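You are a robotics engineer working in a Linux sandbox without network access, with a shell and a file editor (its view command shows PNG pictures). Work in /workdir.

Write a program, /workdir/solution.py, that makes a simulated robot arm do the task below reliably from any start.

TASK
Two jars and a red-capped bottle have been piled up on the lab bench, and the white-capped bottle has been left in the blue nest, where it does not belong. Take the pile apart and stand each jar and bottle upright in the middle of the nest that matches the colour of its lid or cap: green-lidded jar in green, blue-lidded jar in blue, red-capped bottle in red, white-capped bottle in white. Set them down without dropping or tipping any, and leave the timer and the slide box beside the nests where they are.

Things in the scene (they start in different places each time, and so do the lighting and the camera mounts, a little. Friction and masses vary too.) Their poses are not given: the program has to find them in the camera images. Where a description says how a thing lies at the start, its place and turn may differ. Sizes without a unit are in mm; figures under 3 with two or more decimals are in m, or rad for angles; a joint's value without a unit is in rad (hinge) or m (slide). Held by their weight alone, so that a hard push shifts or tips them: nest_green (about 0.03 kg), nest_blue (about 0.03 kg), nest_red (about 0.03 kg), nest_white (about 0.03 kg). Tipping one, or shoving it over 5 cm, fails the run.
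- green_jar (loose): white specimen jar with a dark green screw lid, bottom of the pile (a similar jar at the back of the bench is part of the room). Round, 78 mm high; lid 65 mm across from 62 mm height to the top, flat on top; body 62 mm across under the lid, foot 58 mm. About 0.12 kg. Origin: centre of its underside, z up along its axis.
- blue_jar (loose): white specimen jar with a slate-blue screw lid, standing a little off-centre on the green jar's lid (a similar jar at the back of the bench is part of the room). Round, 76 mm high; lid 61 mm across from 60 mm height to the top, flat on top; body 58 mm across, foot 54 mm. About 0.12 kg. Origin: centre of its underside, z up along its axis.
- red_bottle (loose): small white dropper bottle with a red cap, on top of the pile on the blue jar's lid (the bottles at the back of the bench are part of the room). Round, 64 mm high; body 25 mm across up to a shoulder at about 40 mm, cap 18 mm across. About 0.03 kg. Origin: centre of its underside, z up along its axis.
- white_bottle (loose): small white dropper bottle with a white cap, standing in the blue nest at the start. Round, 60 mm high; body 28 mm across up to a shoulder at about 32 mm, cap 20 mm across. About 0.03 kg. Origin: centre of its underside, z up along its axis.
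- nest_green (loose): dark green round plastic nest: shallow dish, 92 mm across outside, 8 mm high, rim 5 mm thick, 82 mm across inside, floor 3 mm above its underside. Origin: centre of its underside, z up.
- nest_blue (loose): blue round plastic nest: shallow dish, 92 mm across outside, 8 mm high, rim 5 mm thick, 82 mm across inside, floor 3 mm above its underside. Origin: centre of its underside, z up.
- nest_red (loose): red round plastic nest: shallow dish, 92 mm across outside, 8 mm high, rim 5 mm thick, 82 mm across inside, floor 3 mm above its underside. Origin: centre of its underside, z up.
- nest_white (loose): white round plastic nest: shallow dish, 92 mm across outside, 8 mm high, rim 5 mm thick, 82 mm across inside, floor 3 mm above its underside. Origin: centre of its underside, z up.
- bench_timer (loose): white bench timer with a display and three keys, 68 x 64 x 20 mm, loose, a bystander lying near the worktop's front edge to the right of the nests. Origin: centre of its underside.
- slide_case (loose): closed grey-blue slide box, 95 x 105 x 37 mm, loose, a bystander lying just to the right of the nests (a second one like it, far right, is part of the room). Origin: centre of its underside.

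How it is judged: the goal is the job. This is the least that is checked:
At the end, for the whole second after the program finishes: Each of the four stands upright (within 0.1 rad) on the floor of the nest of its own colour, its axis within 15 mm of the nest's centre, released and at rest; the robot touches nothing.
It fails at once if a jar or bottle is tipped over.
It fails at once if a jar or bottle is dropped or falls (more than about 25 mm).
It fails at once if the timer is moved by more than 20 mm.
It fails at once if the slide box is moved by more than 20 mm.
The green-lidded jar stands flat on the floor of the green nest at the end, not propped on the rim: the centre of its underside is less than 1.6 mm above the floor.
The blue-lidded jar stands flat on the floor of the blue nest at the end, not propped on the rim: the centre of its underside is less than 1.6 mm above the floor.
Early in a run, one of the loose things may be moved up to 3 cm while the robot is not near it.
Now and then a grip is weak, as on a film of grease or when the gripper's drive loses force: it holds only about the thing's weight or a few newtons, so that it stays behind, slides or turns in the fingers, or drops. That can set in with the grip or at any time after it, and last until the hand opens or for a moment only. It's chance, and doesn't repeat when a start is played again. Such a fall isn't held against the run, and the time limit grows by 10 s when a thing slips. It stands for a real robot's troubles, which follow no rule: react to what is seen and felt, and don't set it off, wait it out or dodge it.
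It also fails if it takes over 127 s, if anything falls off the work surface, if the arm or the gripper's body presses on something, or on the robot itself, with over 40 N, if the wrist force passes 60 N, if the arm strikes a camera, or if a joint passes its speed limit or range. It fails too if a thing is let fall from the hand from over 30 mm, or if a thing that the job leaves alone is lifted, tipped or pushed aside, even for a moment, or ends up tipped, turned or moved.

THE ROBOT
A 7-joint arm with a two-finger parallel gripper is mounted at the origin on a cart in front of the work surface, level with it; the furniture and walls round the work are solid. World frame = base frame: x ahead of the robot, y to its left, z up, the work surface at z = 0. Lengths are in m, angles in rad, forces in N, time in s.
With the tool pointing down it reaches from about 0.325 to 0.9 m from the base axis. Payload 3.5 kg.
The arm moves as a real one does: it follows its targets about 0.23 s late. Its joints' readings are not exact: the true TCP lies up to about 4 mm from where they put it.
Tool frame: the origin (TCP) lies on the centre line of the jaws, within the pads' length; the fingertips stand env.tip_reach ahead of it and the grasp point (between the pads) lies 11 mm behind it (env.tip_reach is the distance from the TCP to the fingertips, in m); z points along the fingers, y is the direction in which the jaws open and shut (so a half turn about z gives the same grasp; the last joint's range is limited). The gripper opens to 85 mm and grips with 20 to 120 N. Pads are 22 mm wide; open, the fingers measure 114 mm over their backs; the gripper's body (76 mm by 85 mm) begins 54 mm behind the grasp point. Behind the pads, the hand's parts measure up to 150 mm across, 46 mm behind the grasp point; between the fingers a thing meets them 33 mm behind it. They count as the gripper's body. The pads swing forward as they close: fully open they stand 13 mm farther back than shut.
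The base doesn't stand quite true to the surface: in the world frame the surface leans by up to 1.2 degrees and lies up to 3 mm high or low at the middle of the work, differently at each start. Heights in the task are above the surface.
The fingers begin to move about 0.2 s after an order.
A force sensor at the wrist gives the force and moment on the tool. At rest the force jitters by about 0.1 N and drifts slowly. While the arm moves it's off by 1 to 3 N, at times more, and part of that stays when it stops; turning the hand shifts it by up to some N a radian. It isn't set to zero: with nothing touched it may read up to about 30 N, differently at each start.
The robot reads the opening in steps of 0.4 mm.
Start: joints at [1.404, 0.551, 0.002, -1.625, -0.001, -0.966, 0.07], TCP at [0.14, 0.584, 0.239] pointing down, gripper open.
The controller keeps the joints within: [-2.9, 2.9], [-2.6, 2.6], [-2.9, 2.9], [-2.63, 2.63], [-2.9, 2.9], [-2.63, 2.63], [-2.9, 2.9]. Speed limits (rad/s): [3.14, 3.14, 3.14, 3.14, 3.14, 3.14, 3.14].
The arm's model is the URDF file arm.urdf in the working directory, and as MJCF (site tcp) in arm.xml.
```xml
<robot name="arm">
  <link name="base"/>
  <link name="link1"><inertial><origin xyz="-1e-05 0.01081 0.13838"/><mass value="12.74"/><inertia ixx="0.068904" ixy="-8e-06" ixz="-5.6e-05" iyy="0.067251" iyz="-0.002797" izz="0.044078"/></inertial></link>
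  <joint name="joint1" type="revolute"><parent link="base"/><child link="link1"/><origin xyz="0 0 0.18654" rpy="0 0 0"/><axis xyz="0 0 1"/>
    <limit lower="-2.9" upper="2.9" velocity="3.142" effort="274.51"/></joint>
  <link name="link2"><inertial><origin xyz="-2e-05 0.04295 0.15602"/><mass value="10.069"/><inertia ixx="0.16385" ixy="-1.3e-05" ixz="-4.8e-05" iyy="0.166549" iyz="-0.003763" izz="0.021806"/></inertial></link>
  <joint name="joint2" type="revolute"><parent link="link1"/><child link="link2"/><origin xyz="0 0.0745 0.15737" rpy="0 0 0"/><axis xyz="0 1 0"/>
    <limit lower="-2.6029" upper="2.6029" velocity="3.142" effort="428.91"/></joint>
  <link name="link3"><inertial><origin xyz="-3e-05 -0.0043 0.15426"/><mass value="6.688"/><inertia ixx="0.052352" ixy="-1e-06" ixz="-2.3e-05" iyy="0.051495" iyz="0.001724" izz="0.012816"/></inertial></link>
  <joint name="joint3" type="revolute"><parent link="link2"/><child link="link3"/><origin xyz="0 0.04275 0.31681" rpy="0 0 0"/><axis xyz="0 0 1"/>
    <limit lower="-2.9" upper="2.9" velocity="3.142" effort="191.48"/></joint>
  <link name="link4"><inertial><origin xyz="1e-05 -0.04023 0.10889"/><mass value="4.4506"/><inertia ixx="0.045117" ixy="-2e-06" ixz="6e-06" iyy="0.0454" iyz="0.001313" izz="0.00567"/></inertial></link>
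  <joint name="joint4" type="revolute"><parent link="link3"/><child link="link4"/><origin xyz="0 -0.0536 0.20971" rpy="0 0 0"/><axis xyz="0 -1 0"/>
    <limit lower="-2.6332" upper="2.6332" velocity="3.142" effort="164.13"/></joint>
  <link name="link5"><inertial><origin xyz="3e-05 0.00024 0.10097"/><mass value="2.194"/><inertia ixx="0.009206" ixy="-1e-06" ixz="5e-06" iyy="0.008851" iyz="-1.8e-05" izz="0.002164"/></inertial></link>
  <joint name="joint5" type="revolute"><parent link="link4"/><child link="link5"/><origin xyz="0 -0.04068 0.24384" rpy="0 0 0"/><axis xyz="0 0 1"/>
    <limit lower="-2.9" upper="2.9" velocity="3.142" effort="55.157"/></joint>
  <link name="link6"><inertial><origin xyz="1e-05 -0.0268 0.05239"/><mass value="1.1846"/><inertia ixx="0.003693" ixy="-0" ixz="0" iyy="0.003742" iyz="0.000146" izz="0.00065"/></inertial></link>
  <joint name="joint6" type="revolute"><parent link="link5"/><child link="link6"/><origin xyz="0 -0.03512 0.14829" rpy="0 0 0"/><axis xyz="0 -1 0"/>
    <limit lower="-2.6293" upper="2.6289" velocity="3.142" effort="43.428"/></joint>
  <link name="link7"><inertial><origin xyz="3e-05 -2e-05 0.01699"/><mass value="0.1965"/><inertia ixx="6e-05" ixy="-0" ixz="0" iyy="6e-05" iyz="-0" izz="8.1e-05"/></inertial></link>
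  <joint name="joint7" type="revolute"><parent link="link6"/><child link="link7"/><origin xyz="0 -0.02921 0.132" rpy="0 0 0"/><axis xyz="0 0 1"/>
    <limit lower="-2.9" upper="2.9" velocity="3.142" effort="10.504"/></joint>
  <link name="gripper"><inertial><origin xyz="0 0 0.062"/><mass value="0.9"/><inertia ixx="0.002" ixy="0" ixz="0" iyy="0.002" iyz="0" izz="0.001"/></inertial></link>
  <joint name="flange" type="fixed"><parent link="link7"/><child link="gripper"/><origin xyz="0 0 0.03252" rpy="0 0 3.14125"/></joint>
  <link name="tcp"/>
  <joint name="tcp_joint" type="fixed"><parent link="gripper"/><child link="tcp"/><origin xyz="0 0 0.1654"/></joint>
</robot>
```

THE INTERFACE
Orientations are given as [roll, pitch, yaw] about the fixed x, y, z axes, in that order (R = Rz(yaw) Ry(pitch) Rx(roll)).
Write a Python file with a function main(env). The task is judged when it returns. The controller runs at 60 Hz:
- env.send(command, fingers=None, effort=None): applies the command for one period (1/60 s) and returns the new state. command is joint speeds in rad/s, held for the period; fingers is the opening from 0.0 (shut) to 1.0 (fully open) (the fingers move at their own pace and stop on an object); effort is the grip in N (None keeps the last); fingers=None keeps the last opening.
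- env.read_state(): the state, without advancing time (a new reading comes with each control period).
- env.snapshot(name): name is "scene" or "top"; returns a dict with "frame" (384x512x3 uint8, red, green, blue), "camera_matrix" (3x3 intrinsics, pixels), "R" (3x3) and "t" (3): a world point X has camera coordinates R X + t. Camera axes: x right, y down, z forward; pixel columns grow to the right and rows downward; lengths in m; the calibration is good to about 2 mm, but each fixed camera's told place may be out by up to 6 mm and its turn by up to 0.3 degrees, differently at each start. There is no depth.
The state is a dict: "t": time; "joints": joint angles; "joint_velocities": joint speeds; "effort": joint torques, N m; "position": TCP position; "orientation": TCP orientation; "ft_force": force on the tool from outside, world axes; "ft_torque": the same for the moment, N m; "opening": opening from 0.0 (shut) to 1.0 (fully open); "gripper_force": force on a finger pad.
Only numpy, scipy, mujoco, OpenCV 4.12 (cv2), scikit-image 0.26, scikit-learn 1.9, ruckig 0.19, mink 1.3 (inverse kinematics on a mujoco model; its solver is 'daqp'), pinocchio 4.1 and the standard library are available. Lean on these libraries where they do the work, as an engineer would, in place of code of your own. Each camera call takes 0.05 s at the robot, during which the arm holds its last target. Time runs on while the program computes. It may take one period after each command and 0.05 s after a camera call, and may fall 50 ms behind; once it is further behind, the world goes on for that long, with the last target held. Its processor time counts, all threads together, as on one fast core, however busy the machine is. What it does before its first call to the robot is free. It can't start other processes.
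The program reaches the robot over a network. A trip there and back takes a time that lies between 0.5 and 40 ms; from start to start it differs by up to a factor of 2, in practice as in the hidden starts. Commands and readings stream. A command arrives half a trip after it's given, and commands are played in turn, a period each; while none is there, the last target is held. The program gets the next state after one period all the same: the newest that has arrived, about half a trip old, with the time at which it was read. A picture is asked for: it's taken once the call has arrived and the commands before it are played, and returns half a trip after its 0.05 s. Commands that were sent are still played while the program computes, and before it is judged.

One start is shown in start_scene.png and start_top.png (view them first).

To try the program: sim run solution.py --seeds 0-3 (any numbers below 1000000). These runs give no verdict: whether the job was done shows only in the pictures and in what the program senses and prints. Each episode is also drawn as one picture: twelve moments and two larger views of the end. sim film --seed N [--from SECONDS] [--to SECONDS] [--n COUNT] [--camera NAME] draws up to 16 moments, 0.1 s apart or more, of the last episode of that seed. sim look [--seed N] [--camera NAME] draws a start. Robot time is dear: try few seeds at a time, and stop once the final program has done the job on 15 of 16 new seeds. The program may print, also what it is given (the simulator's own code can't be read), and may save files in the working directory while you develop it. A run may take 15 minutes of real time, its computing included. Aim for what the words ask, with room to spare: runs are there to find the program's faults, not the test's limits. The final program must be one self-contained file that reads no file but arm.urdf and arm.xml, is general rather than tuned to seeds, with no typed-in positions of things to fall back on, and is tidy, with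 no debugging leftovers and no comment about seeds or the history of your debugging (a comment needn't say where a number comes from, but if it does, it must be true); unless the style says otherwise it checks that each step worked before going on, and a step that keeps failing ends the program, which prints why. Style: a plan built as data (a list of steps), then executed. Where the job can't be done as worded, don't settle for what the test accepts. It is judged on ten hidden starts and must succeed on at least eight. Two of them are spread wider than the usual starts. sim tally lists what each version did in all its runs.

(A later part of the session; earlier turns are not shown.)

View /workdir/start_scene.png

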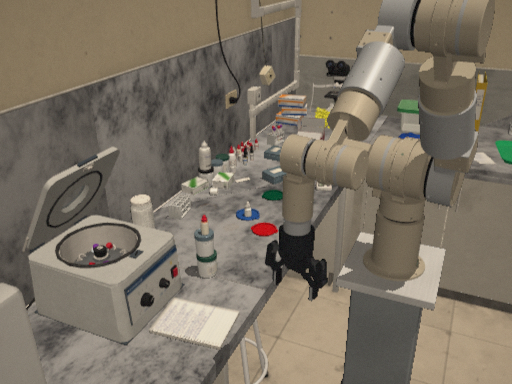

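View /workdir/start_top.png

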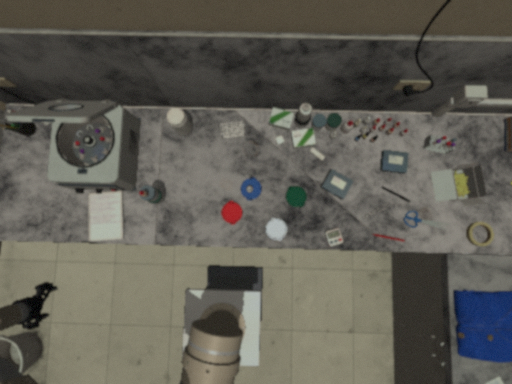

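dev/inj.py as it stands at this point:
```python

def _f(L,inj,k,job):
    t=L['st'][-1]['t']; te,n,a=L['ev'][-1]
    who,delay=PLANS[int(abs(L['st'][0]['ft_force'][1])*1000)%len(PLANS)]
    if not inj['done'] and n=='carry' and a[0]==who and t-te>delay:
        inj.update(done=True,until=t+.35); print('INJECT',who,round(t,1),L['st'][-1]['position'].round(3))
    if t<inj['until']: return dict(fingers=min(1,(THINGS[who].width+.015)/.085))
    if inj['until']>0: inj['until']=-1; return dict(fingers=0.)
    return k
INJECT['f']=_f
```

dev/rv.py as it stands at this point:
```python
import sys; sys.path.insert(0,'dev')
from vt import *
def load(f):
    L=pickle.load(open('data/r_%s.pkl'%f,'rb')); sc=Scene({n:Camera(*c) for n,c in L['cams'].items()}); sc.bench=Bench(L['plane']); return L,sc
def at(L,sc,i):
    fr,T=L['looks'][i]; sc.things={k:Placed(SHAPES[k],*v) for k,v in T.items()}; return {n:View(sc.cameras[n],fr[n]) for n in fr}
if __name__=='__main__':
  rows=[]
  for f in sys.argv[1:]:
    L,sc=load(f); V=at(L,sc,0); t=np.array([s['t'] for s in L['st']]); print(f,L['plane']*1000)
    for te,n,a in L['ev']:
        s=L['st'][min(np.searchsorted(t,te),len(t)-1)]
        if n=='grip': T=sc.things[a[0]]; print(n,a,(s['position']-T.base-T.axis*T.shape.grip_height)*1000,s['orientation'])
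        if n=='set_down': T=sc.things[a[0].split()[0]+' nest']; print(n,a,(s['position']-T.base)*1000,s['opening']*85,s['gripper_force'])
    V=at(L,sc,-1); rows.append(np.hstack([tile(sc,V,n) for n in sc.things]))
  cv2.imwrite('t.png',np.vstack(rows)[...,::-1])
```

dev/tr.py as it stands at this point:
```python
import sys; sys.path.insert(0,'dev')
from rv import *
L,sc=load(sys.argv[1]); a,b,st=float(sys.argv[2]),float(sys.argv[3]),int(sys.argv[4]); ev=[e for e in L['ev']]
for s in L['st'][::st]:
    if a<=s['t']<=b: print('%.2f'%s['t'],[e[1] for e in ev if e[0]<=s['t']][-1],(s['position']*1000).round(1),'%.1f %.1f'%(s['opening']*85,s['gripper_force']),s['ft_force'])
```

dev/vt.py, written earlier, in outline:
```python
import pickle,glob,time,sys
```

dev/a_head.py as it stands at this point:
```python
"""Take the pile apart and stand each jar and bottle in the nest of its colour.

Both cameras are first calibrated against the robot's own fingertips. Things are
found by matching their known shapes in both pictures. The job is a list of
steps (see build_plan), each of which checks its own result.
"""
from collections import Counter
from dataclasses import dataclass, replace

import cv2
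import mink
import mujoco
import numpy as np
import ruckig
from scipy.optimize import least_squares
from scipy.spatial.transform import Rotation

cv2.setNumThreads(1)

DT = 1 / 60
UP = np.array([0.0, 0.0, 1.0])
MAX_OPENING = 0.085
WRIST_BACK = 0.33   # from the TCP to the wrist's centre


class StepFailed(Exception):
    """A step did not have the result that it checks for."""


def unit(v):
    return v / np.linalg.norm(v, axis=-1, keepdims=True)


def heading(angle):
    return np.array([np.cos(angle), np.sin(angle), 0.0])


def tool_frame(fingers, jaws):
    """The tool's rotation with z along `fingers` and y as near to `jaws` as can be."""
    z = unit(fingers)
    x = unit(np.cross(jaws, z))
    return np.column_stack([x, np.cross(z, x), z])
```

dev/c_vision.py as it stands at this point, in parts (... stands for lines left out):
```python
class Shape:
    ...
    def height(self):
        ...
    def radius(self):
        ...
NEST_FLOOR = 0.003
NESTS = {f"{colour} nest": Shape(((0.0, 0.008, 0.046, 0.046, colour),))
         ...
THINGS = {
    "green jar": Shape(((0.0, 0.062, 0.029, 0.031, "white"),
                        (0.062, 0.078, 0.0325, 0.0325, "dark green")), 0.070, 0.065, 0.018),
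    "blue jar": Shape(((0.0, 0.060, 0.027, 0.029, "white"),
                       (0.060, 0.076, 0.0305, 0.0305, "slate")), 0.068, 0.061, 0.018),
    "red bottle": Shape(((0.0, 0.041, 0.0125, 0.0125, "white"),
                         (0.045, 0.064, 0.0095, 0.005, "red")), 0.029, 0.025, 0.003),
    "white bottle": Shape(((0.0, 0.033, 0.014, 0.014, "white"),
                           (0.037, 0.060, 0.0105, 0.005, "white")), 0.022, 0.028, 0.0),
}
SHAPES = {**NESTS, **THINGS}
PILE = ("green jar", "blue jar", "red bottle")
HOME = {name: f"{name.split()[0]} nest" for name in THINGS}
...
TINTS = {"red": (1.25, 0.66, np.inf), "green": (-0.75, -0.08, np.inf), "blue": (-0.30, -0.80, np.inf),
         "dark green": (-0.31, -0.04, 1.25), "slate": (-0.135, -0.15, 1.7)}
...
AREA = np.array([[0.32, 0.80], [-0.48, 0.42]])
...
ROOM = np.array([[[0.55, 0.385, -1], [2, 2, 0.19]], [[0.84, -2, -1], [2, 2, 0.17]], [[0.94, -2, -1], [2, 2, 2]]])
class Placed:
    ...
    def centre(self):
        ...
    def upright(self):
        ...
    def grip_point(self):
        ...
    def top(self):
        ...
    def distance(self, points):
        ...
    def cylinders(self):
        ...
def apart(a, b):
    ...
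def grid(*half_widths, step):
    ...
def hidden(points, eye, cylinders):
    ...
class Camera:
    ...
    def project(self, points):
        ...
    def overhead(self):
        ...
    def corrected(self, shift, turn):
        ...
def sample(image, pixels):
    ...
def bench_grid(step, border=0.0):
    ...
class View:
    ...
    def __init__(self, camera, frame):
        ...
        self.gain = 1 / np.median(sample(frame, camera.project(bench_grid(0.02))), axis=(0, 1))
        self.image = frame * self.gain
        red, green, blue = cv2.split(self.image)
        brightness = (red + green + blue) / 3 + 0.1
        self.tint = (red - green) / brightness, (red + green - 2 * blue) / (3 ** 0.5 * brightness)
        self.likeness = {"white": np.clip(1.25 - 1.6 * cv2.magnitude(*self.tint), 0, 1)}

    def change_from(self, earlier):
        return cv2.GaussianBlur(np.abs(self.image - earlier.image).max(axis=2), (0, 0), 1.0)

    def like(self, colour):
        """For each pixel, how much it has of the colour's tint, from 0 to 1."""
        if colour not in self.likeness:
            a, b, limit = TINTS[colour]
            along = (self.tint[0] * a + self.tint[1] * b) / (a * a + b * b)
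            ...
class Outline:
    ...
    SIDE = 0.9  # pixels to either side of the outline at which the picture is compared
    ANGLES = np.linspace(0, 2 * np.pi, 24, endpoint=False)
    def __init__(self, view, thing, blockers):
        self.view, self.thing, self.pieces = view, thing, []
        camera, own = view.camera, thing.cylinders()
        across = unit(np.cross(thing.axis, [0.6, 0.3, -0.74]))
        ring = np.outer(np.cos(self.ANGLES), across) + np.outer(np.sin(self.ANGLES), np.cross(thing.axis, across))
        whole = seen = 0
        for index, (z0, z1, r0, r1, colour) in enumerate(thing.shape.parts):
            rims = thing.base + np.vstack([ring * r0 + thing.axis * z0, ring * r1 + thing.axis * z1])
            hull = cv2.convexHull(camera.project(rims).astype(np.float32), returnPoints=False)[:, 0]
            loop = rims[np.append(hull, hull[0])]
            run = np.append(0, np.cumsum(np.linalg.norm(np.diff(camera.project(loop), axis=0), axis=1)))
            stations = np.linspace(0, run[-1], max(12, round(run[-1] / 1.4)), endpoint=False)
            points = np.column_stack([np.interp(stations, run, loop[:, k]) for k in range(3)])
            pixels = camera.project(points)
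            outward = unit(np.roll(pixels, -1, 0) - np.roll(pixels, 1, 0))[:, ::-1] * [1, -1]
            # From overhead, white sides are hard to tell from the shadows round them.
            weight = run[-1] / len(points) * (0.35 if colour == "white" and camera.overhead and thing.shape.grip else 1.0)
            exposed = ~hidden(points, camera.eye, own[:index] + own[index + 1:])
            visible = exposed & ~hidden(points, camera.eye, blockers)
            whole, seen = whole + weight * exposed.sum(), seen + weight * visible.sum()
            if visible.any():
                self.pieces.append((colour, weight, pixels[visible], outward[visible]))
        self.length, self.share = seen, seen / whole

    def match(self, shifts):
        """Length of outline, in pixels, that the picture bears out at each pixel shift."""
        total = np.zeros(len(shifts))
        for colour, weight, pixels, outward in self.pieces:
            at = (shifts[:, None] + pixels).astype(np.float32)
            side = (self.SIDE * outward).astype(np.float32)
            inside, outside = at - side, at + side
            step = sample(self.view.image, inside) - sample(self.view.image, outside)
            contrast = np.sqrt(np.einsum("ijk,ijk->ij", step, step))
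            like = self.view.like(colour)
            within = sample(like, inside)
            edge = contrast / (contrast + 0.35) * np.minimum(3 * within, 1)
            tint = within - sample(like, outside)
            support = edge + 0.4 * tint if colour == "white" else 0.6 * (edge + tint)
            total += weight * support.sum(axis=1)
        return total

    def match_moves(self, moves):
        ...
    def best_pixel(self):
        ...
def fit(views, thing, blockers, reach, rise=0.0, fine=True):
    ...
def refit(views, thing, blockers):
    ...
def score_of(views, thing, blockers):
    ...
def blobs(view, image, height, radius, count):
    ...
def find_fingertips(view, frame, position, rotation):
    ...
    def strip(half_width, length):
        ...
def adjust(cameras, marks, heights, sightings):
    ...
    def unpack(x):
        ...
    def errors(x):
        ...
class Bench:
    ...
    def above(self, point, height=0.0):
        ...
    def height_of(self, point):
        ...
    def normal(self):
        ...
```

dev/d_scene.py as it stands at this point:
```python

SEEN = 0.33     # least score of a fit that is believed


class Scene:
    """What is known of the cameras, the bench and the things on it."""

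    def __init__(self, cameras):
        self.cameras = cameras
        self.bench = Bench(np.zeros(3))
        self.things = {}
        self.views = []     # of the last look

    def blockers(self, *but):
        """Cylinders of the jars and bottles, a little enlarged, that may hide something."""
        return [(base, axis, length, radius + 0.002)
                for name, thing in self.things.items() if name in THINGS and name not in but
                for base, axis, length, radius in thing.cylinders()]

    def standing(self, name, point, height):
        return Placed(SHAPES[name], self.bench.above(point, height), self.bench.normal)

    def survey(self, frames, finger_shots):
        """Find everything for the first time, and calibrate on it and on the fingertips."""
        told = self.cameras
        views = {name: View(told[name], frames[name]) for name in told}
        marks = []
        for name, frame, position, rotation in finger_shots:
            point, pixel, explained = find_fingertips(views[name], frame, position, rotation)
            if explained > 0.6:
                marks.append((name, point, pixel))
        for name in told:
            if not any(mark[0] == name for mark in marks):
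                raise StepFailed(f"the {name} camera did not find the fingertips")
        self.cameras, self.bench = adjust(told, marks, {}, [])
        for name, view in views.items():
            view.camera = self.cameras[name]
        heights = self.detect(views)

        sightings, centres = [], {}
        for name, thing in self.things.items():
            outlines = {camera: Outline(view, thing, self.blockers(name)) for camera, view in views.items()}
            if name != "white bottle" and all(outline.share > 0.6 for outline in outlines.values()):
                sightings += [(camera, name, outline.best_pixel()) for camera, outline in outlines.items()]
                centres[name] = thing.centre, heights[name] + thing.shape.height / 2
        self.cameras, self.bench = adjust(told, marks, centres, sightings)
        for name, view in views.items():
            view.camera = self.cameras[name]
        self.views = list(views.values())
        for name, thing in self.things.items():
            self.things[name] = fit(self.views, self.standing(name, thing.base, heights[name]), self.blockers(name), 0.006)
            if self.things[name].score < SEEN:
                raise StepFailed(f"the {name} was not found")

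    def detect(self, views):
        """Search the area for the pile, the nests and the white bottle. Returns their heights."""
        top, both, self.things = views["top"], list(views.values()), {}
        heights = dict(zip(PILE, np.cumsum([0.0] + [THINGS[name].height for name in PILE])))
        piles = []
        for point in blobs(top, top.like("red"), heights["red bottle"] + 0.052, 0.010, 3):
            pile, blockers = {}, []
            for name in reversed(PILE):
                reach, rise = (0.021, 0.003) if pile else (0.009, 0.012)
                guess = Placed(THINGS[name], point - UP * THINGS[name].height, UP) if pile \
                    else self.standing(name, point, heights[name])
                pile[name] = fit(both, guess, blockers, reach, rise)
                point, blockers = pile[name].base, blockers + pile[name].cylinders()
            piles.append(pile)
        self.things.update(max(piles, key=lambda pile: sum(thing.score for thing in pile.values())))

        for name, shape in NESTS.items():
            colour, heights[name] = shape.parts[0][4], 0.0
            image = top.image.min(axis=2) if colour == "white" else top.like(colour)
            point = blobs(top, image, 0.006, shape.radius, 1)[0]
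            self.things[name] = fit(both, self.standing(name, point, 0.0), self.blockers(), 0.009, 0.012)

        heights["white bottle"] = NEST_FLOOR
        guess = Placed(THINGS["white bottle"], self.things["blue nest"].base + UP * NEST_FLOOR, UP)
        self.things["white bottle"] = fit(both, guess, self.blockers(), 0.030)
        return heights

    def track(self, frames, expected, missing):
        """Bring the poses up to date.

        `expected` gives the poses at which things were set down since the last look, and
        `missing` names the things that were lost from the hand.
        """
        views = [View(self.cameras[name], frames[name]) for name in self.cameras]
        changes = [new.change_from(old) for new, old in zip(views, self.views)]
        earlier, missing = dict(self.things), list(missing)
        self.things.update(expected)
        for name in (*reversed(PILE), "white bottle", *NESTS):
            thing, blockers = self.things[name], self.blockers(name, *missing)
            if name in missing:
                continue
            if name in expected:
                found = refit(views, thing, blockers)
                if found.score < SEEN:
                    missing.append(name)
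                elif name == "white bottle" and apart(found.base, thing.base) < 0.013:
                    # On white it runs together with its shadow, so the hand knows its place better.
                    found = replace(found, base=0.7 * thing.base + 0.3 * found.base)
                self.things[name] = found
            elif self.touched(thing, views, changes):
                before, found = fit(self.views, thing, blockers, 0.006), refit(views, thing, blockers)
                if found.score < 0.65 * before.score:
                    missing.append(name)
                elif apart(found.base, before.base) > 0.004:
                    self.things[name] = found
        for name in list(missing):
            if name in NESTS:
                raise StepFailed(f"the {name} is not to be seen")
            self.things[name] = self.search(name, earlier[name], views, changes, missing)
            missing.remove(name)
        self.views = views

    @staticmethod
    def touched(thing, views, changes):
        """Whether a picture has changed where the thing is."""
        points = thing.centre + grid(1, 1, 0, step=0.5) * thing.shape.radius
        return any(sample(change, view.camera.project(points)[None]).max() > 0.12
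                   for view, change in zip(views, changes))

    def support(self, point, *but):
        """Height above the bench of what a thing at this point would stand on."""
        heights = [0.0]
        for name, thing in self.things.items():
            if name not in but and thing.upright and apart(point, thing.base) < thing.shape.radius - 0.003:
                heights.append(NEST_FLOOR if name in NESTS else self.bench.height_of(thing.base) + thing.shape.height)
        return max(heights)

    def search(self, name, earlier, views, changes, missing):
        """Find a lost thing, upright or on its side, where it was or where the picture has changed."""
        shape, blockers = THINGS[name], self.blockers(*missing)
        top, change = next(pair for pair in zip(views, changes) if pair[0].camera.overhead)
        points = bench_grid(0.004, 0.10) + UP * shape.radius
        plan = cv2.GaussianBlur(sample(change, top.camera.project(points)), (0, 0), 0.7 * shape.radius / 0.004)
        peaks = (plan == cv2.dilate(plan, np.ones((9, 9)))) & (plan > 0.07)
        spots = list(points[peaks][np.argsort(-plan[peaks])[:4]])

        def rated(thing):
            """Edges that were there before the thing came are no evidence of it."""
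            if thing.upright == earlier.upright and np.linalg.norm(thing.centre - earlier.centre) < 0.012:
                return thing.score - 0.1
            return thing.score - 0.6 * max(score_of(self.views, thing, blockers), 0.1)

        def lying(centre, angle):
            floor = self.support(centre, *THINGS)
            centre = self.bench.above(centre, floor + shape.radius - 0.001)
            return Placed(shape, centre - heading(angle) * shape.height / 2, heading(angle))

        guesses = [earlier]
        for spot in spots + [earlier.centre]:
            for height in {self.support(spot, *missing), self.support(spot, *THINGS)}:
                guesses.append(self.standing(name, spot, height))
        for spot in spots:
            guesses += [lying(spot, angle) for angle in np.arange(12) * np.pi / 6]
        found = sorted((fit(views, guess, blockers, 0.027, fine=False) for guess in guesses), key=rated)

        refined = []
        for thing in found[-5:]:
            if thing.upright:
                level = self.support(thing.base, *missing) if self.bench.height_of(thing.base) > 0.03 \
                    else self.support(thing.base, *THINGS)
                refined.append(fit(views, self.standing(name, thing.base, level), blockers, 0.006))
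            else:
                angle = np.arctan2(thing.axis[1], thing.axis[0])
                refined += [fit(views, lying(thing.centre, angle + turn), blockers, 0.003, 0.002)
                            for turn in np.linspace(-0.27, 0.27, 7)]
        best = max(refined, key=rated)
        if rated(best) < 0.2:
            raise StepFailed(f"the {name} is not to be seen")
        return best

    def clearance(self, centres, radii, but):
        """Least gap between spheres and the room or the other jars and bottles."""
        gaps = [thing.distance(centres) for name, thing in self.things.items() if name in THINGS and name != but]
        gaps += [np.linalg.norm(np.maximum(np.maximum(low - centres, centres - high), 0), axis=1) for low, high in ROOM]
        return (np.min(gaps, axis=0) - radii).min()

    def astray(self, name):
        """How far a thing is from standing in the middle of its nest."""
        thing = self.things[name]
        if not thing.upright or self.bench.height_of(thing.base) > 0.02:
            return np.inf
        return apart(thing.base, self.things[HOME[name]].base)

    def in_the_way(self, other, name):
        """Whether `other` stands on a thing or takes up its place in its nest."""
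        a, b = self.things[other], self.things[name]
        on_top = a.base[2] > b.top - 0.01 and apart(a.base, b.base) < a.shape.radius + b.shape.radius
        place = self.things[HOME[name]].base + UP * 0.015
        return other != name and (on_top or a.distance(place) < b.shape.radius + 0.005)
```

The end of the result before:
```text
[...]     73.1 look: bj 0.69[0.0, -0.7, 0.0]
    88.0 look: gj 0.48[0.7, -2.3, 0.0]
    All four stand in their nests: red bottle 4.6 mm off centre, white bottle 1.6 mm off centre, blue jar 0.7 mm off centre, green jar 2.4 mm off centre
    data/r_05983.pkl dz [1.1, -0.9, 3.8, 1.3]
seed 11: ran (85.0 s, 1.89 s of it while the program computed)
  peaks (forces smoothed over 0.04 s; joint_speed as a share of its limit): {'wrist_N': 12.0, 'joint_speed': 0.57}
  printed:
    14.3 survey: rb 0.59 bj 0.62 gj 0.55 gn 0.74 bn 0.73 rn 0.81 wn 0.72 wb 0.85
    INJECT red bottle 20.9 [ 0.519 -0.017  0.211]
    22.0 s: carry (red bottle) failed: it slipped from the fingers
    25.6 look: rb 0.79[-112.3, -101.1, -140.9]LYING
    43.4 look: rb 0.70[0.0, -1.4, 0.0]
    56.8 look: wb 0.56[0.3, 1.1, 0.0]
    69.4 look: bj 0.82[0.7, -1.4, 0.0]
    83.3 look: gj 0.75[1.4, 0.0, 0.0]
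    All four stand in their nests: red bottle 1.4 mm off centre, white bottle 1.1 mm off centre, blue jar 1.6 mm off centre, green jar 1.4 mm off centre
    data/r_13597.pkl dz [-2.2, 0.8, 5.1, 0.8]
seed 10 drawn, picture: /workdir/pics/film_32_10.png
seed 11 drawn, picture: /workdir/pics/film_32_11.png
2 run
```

```bash
cd /workdir; sim film --seed 10 --from 20 --to 44 --n 16; (cat trial.py dev/inj.py; echo "PLANS=[('blue jar',1.0)]") > inj.py; sim run inj.py --seeds 12-13 | grep -v drawn;  (cat trial.py dev/inj.py; echo "PLANS=[('white bottle',0.7)]") > inj.py; sim run inj.py --seeds 14-15 | grep -v drawn; ls -t pics | head
```

```text
picture: /workdir/pics/part_0_10.png
seed 12: ran (85.96 s, 1.43 s of it while the program computed)
  peaks (forces smoothed over 0.04 s; joint_speed as a share of its limit): {'wrist_N': 13.76, 'joint_speed': 0.57}
  printed:
    13.1 survey: rb 0.57 bj 0.58 gj 0.61 gn 0.63 bn 0.68 rn 0.75 wn 0.57 wb 0.69
    27.3 look: rb 0.60[1.6, -0.9, 0.0]
    41.2 look: wb 0.54[0.2, -0.4, -0.0]
    INJECT blue jar 47.8 [0.592 0.104 0.169]
    49.0 s: carry (blue jar) failed: it slipped from the fingers
    53.0 look: bj 0.56[16.5, -202.9, -48.9]LYING
    70.0 look: bj 0.72[2.3, 4.4, 0.0]
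    84.3 look: gj 0.51[0.7, 0.0, 0.0]
    All four stand in their nests: red bottle 1.8 mm off centre, white bottle 0.5 mm off centre, blue jar 5.0 mm off centre, green jar 0.7 mm off centre
    data/r_07468.pkl dz [-2.4, 0.3, 3.9, 1.8]
seed 13: ran (57.22 s, 1.52 s of it while the program computed)
  peaks (forces smoothed over 0.04 s; joint_speed as a share of its limit): {'wrist_N': 7.79, 'joint_speed': 0.68}
  printed:
    14.2 survey: rb 0.50 bj 0.57 gj 0.58 gn 0.68 bn 0.68 rn 0.75 wn 0.67 wb 0.65
    29.1 look: rb 0.66[0.7, -2.3, 0.0]
    42.9 look: wb 0.54[-0.9, 1.8, 0.0]
    INJECT blue jar 49.5 [0.623 0.116 0.166]
    50.6 s: carry (blue jar) failed: it slipped from the fingers
    54.6 look: bj 0.61[-16.7, -136.3, -48.6]LYING gj 0.56[-8.8, 8.8, 0.0]
    54.6 s: approach (blue jar) failed: there is no room for the hand, or it cannot reach
    55.2 look: 
    55.2 s: approach (blue jar) failed: there is no room for the hand, or it cannot reach
    55.6 look: 
    55.6 s: approach (blue jar) failed: there is no room for the hand, or it cannot reach
    Giving up: approach (blue jar) failed 3 times.
    data/r_04655.pkl dz [1.6, 0.5]
2 run
seed 14: ran (108.39 s, 1.57 s of it while the program computed)
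  peaks (forces smoothed over 0.04 s; joint_speed as a share of its limit): {'wrist_N': 17.41, 'joint_speed': 0.6}
  printed:
    13.7 survey: rb 0.50 bj 0.54 gj 0.53 gn 0.63 bn 0.62 rn 0.76 wn 0.70 wb 0.66
    27.1 look: rb 0.56[0.7, -1.4, 0.0]
    INJECT white bottle 33.5 [ 0.457 -0.358  0.068]
    35.5 s: set down (white bottle) failed: it slipped from the fingers
    38.8 look: wn 0.67[8.8, 1.6, 0.0] wb 0.56[101.0, 71.0, 9.5]LYING
    45.1 s: grip (white bottle) failed: the fingers closed to 33 mm
    48.9 look: wn 0.65[-7.4, -1.4, 0.0] wb 0.56[-0.7, -43.9, -0.7]LYING
    67.1 look: wn 0.70[7.4, -3.7, 0.0] wb 0.55[0.7, 1.5, 0.0]
    67.1 s: check (white bottle) failed: it stands 9 mm from the centre
    79.0 look: wb 0.57[-0.5, 1.4, 0.0]
    92.8 look: bj 0.66[0.0, -2.3, 0.0]
    106.5 look: gj 0.56[0.7, -2.3, 0.0]
    All four stand in their nests: red bottle 1.6 mm off centre, white bottle 1.5 mm off centre, blue jar 2.3 mm off centre, green jar 2.4 mm off centre
    data/r_11256.pkl dz [2.0, 16.9, -1.1, 0.5, 2.3, 1.7]
seed 15: ran (85.8 s, 0.9 s of it while the program computed)
  peaks (forces smoothed over 0.04 s; joint_speed as a share of its limit): {'wrist_N': 12.12, 'joint_speed': 0.68}
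  printed:
    13.7 survey: rb 0.50 bj 0.58 gj 0.58 gn 0.57 bn 0.66 rn 0.69 wn 0.54 wb 0.71
    28.3 look: rb 0.59[0.0, 0.7, 0.0]
    INJECT white bottle 35.1 [ 0.484 -0.049  0.104]
    36.1 s: carry (white bottle) failed: it slipped from the fingers
    39.4 look: wb 0.57[29.6, -86.9, 5.3]LYING
    57.1 look: rb 0.61[-1.6, -6.7, 0.0] rn 0.70[-1.6, -6.7, 0.0] wb 0.52[0.9, 2.4, 0.0]
    70.8 look: bj 0.72[1.4, 0.7, 0.0]
    84.2 look: gj 0.57[-2.3, 3.7, 0.0]
    All four stand in their nests: red bottle 0.7 mm off centre, white bottle 2.6 mm off centre, blue jar 1.6 mm off centre, green jar 4.4 mm off centre
    data/r_03779.pkl dz [1.3, 4.9, -0.5, -0.5]
2 run
film_36_15.png
film_36_14.png
film_34_13.png
film_34_12.png
part_0_10.png
film_32_11.png
film_32_10.png
film_30_8.png
film_30_7.png
film_30_6.png
```

View /workdir/pics/part_0_10.png

```bash
cd /workdir; cat > dev/t4.py <<'E'
import sys; sys.path.insert(0,'dev')
from rv import *
r=[]
for a in sys.argv[1:]:
    f,i,n=a.split(':'); L,sc=load(f); V=at(L,sc,int(i)); n=[k for k in THINGS if k[0]==n][0]; r.append(tile(sc,V,n,5,30)); print(a,sc.things[n].base,sc.things[n].axis)
cv2.imwrite('t.png',np.hstack(r)[...,::-1])
E
python3 dev/t4.py 05983:1:r 13597:1:r 07468:3:b 04655:3:b 11256:2:w 11256:3:w 03779:2:w; python3 dev/tr.py 11256 33.2 36.5 6
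```

View /workdir/t.png

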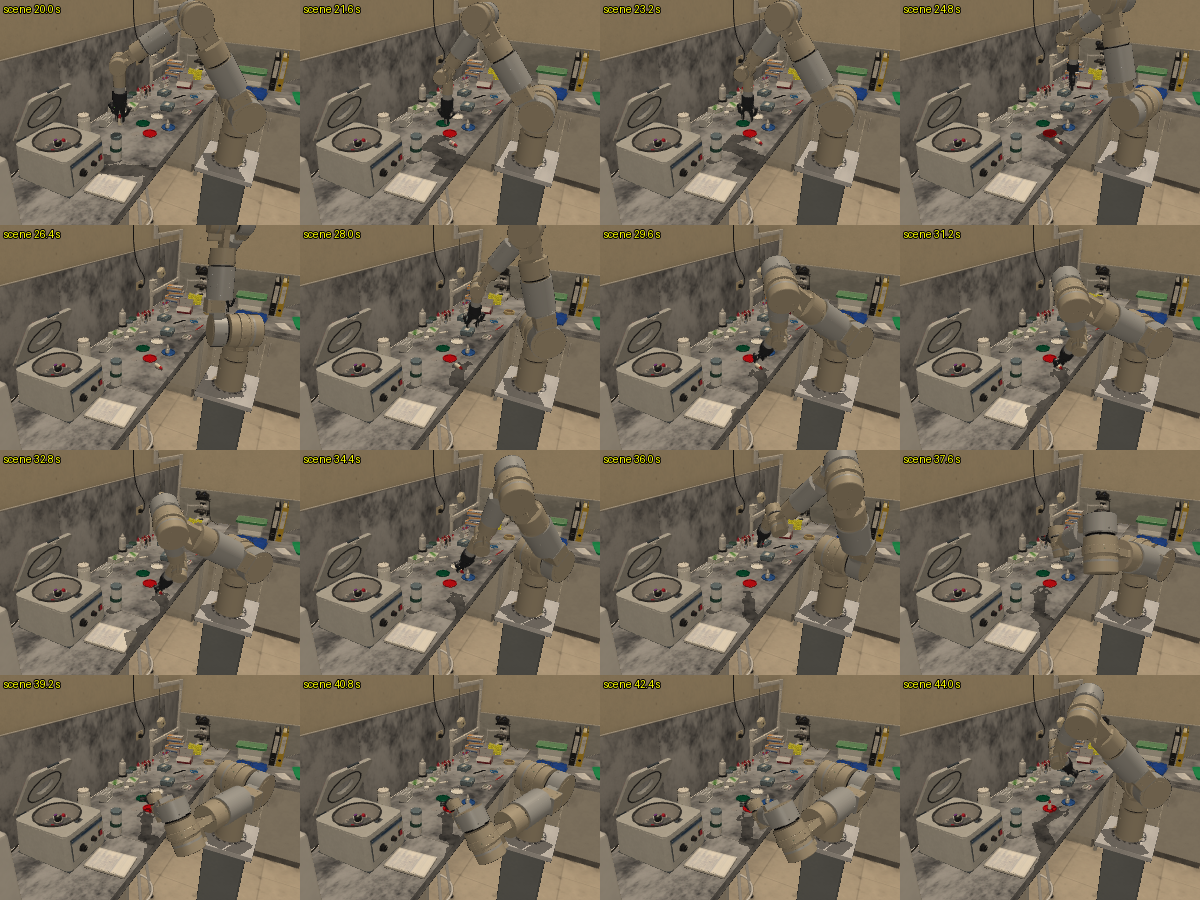

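```text
05983:1:r [0.45 0.02 0.01] [-0.87  0.5   0.  ]
13597:1:r [ 0.46 -0.03  0.  ] [-1.  0.  0.]
07468:3:b [ 0.7  -0.04  0.03] [-0.25 -0.97  0.  ]
04655:3:b [0.53 0.06 0.03] [-0.42  0.91  0.  ]
11256:2:w [ 0.54 -0.3   0.01] [ 0.58 -0.82  0.  ]
11256:3:w [ 0.54 -0.34  0.01] [0.71 0.7  0.  ]
03779:2:w [ 0.51 -0.14  0.  ] [0.7  0.71 0.  ]
33.29 carry [ 439.  -368.6   66.5] 26.3 24.6 [ 3.35  2.79 -2.2 ]
33.39 carry [ 441.7 -366.8   67.1] 26.3 24.6 [ 2.5   2.72 -2.52]
33.49 carry [ 450.3 -361.8   67.9] 26.3 24.6 [ 2.84  2.71 -1.85]
33.59 carry [ 464.6 -352.4   67.7] 26.3 24.6 [ 2.45  2.71 -2.02]
33.69 carry [ 482.5 -340.6   67.3] 26.3 24.6 [ 3.35  3.29 -0.98]
33.79 carry [ 499.  -329.4   67.1] 32.2 0.0 [ 4.07  2.63 -1.42]
33.89 carry [ 510.8 -321.1   66.9] 43.0 0.0 [ 4.08  2.52 -1.51]
33.99 carry [ 516.5 -317.1   66.9] 43.0 0.0 [ 4.35  2.92 -1.55]
34.09 carry [ 518.9 -315.6   67. ] 43.0 0.0 [ 3.63  3.14 -1.18]
34.19 set_down [ 520.1 -315.    67.2] 29.9 0.0 [ 3.7   2.91 -1.63]
34.29 set_down [ 520.7 -314.7   67.3] 14.7 0.0 [ 3.43  3.12 -1.87]
34.39 set_down [ 521.1 -314.5   67.3] 0.8 0.0 [ 3.87  2.91 -1.59]
34.49 set_down [ 521.3 -314.2   67. ] 0.0 0.0 [ 3.97  3.02 -1.31]
34.59 set_down [ 521.4 -314.1   65.7] 0.0 0.0 [ 3.87  2.87 -1.37]
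34.69 set_down [ 521.8 -314.1   63.4] 0.0 0.0 [ 3.5   3.07 -1.42]
34.79 set_down [ 522.1 -314.2   60.7] 0.0 0.0 [ 3.74  2.43 -1.42]
34.89 set_down [ 521.9 -314.    57.7] 0.0 0.0 [ 3.67  3.33 -1.2 ]
34.99 set_down [ 521.8 -314.    54.7] 0.0 0.0 [ 3.38  3.12 -1.89]
35.09 set_down [ 521.8 -313.9   51.8] 0.0 0.0 [ 3.42  3.12 -1.42]
35.19 set_down [ 521.8 -313.9   48.8] 0.0 0.0 [ 3.68  2.85 -1.72]
35.29 set_down [ 521.8 -313.9   45.8] 0.0 0.0 [ 3.64  3.31 -2.03]
35.39 set_down [ 521.8 -313.9   42.8] 0.0 0.0 [ 3.71  2.91 -1.59]
35.49 set_down [ 521.8 -313.9   39.9] 0.0 0.0 [ 3.68  2.78 -1.48]
35.59 release [ 522.2 -315.    38.5] -0.0 8.3 [ 2.63  3.22 15.1 ]
35.69 release [ 521.8 -315.3   38.5] -0.0 7.4 [ 2.52  3.28 13.42]
35.79 release [ 521.7 -315.    38.9] 2.0 4.5 [1.68 2.85 7.5 ]
35.89 release [ 521.3 -315.    39.3] 7.6 3.3 [1.47 2.38 4.71]
35.99 release [ 521.5 -314.7   39.4] 18.3 2.1 [2.43 2.9  2.58]
36.09 release [ 521.3 -314.7   39.4] 26.7 0.8 [3.13 2.83 0.16]
36.19 release [ 521.4 -314.4   39.4] 35.0 0.0 [ 3.65  3.26 -1.66]
36.29 release [ 521.3 -314.5   39.6] 43.0 0.0 [ 3.65  3.17 -1.49]
36.39 release [ 521.4 -314.4   39.8] 51.4 0.0 [ 3.71  3.26 -1.48]
36.49 release [ 521.4 -314.4   40. ] 52.2 0.0 [ 3.65  3.18 -1.8 ]
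```

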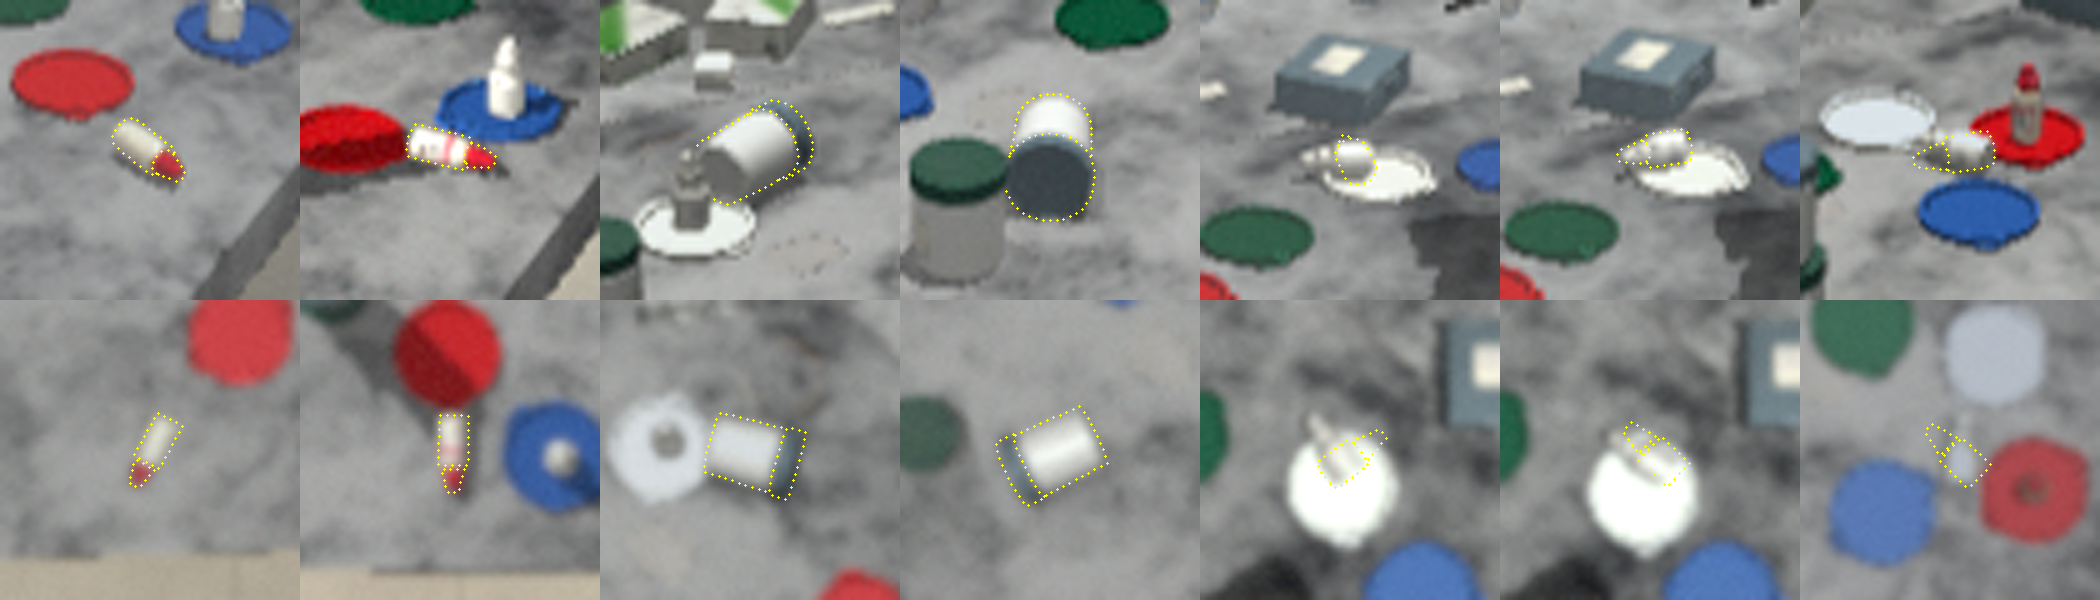

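```bash
cd /workdir; python3 - <<'E'
def rep(a,b):
    global s
    assert a in s,a
    s=s.replace(a,b)
p='dev/a_head.py'; s=open(p).read(); rep("from collections","import copy\nfrom collections"); open(p,'w').write(s)
p='dev/c_vision.py'; s=open(p).read()
rep('''0, 1)}

    def change_from''','''0, 1)}
        self.new = None

    def since(self, earlier):
        """This view, with a map of what has come into it. What is only darker may be a shadow."""
        view, gained = copy.copy(self), self.image - earlier.image
        brighter = gained.mean(axis=2)
        recoloured = cv2.magnitude(self.tint[0] - earlier.tint[0], self.tint[1] - earlier.tint[1])
        view.new = np.maximum.reduce([np.clip(brighter / 0.2, 0, 1), np.clip(-brighter / 0.25, 0, 0.6),
                                      np.clip(recoloured / 0.25 - 0.4, 0, 1)])
        return view

    def change_from''')
rep('''            total += weight''','''            if self.view.new is not None:
                support = 0.5 * support + 0.7 * (sample(self.view.new, inside) - sample(self.view.new, outside + side / 2))
            total += weight''')
rep('''            weight = run[-1] / len(points) * (0.35 if colour == "white" and camera.overhead and thing.shape.grip else 1.0)
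''','''            faint = colour == "white" and camera.overhead and thing.upright and thing.shape in THINGS.values()
            weight = run[-1] / len(points) * (0.35 if faint else 1.0)
''')
open(p,'w').write(s)
p='dev/d_scene.py'; s=open(p).read()
rep(s[s.index("        def rated("):s.index("        def lying(")],'''        marked = [new.since(old) for new, old in zip(views, self.views)]

        def placed(guess, reach, rise=0.0, fine=True):
            """Fit and rate a guess. Edges that were there before the thing came are no evidence of it."""
            if np.linalg.norm(guess.centre - earlier.centre) < 0.02 and guess.upright == earlier.upright:
                thing = fit(views, guess, blockers, min(reach, 0.012), rise, fine)
                return thing.score - 0.1, thing
            thing = fit(marked, guess, blockers, reach, rise, fine)
            thing, evidence = replace(thing, score=score_of(views, thing, blockers)), thing.score
            return (evidence + thing.score) / 2 - 0.5 * max(score_of(self.views, thing, blockers), 0.1), thing

''')
rep(s[s.index("        found = sorted("):s.index("    def clearance")],'''        found = sorted((placed(guess, 0.024, fine=False) for guess in guesses), key=lambda pair: pair[0])

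        refined = []
        for _, thing in found[-5:]:
            if thing.upright:
                ignored = missing if self.bench.height_of(thing.base) > 0.03 else THINGS
                refined.append(placed(self.standing(name, thing.base, self.support(thing.base, *ignored)), 0.006))
            else:
                angle = np.arctan2(thing.axis[1], thing.axis[0])
                refined += [placed(lying(thing.centre, angle + turn), 0.003, 0.003) for turn in np.linspace(-0.27, 0.27, 7)]
        rating, best = max(refined, key=lambda pair: pair[0])
        if rating < 0.2:
            raise StepFailed(f"the {name} is not to be seen")
        return best

''')
rep("        earlier, missing = dict(self.things), list(missing)\n","        earlier, missing = dict(self.things), sorted(missing)\n")
open(p,'w').write(s)
E
cat > dev/t5.py <<'E'
import sys; sys.path.insert(0,'dev')
import vt
from rv import *
src=open('dev/d_scene.py').read().replace("        if rating < 0.2:","        print('   ',[(round(float(r),2),'U' if t.upright else round(float(np.arctan2(t.axis[1],t.axis[0])),2)) for r,t in sorted(refined,key=lambda p:-p[0])[:3]], [(round(float(r),2),'U' if t.upright else round(float(np.arctan2(t.axis[1],t.axis[0])),1)) for r,t in found[-6:]])\n        if rating < 0.2:")
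exec(src,vt.__dict__); import rv; rv.Scene=vt.Scene
r=[]
for a in sys.argv[1:]:
    f,i,n=a.split(':'); i=int(i); L,sc=load(f); sc.views=list(at(L,sc,i-1).values()); n=[k for k in THINGS if k[0]==n][0]
    ex,mi=L['pre'][i]; t=time.process_time()
    sc.track(L['looks'][i][0],{k:Placed(SHAPES[k],*v) for k,v in ex.items()},mi)
    print(a,sc.things[n].base*1000,sc.things[n].axis,round(time.process_time()-t,1))
    r.append(tile(sc,dict(enumerate(sc.views)),n,7,20))
while len(r)%7: r.append(r[0]*0)
cv2.imwrite('t.png',np.vstack([np.hstack(r[i:i+7]) for i in range(0,len(r),7)])[...,::-1])
E
OMP_NUM_THREADS=1 python3 dev/t5.py 05983:1:r 13597:1:r 07468:3:b 04655:3:b 11256:2:w 11256:3:w 03779:2:w 00438:1:r
```

View /workdir/t.png

```text
    [(0.55, 2.62), (0.55, 2.62), (0.55, 2.71)] [(0.33, -0.5), (0.33, -0.5), (0.35, 3.1), (0.35, 3.1), (0.54, 2.6), (0.54, 2.6)]
05983:1:r [446.71  20.6   11.87] [-0.87  0.5   0.  ] 1.5
    [(0.66, 3.14), (0.66, -3.05), (0.66, 3.14)] [(0.39, -2.6), (0.39, 2.6), (0.4, 2.6), (0.43, 0.0), (0.64, 3.1), (0.65, 3.1)]
13597:1:r [463.6 -26.7   4.5] [-1.  0.  0.] 1.8
    [(0.46, -1.75), (0.46, -1.84), (0.45, -1.82)] [(0.25, 0.5), (0.27, -1.0), (0.28, -2.6), (0.29, 1.6), (0.35, -2.1), (0.37, -1.6)]
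07468:3:b [696.5  -43.41  25.7 ] [-0.18 -0.98  0.  ] 1.5
    [(0.51, 2.0), (0.49, 1.91), (0.43, 2.09)] [(0.21, 2.6), (0.21, -1.6), (0.21, 0.5), (0.27, -1.0), (0.32, 1.6), (0.45, 2.1)]
04655:3:b [532.27  58.12  26.44] [-0.42  0.91  0.  ] 1.4
    [(0.39, 0.52), (0.38, 0.43), (0.38, 0.34)] [(0.28, -1.6), (0.29, -0.5), (0.3, 0.0), (0.32, 1.0), (0.34, -1.0), (0.38, 0.5)]
11256:2:w [ 538.02 -316.1    15.64] [0.87 0.5  0.  ] 1.6
    [(0.42, 0.78), (0.42, -1.32), (0.42, 0.87)] [(0.37, 0.5), (0.37, -0.5), (0.38, -1.0), (0.39, -1.0), (0.39, -1.6), (0.4, 1.0)]
11256:3:w [ 539.31 -342.14    8.97] [0.71 0.7  0.  ] 1.1
    [(0.38, -0.18), (0.38, -0.09), (0.37, -0.27)] [(0.29, -1.0), (0.3, -1.6), (0.31, 2.6), (0.31, -2.6), (0.34, 0.5), (0.36, 0.0)]
03779:2:w [ 504.38 -111.83   11.43] [ 0.98 -0.18  0.  ] 1.6
    [(0.42, 'U'), (0.42, 'U'), (0.12, 1.75)] [(0.1, -1.0), (0.1, 2.6), (0.1, 1.6), (0.11, -1.6), (0.41, 'U'), (0.41, 'U')]
00438:1:r [477.6  170.1  151.95] [ 0.01 -0.    1.  ] 1.1
```

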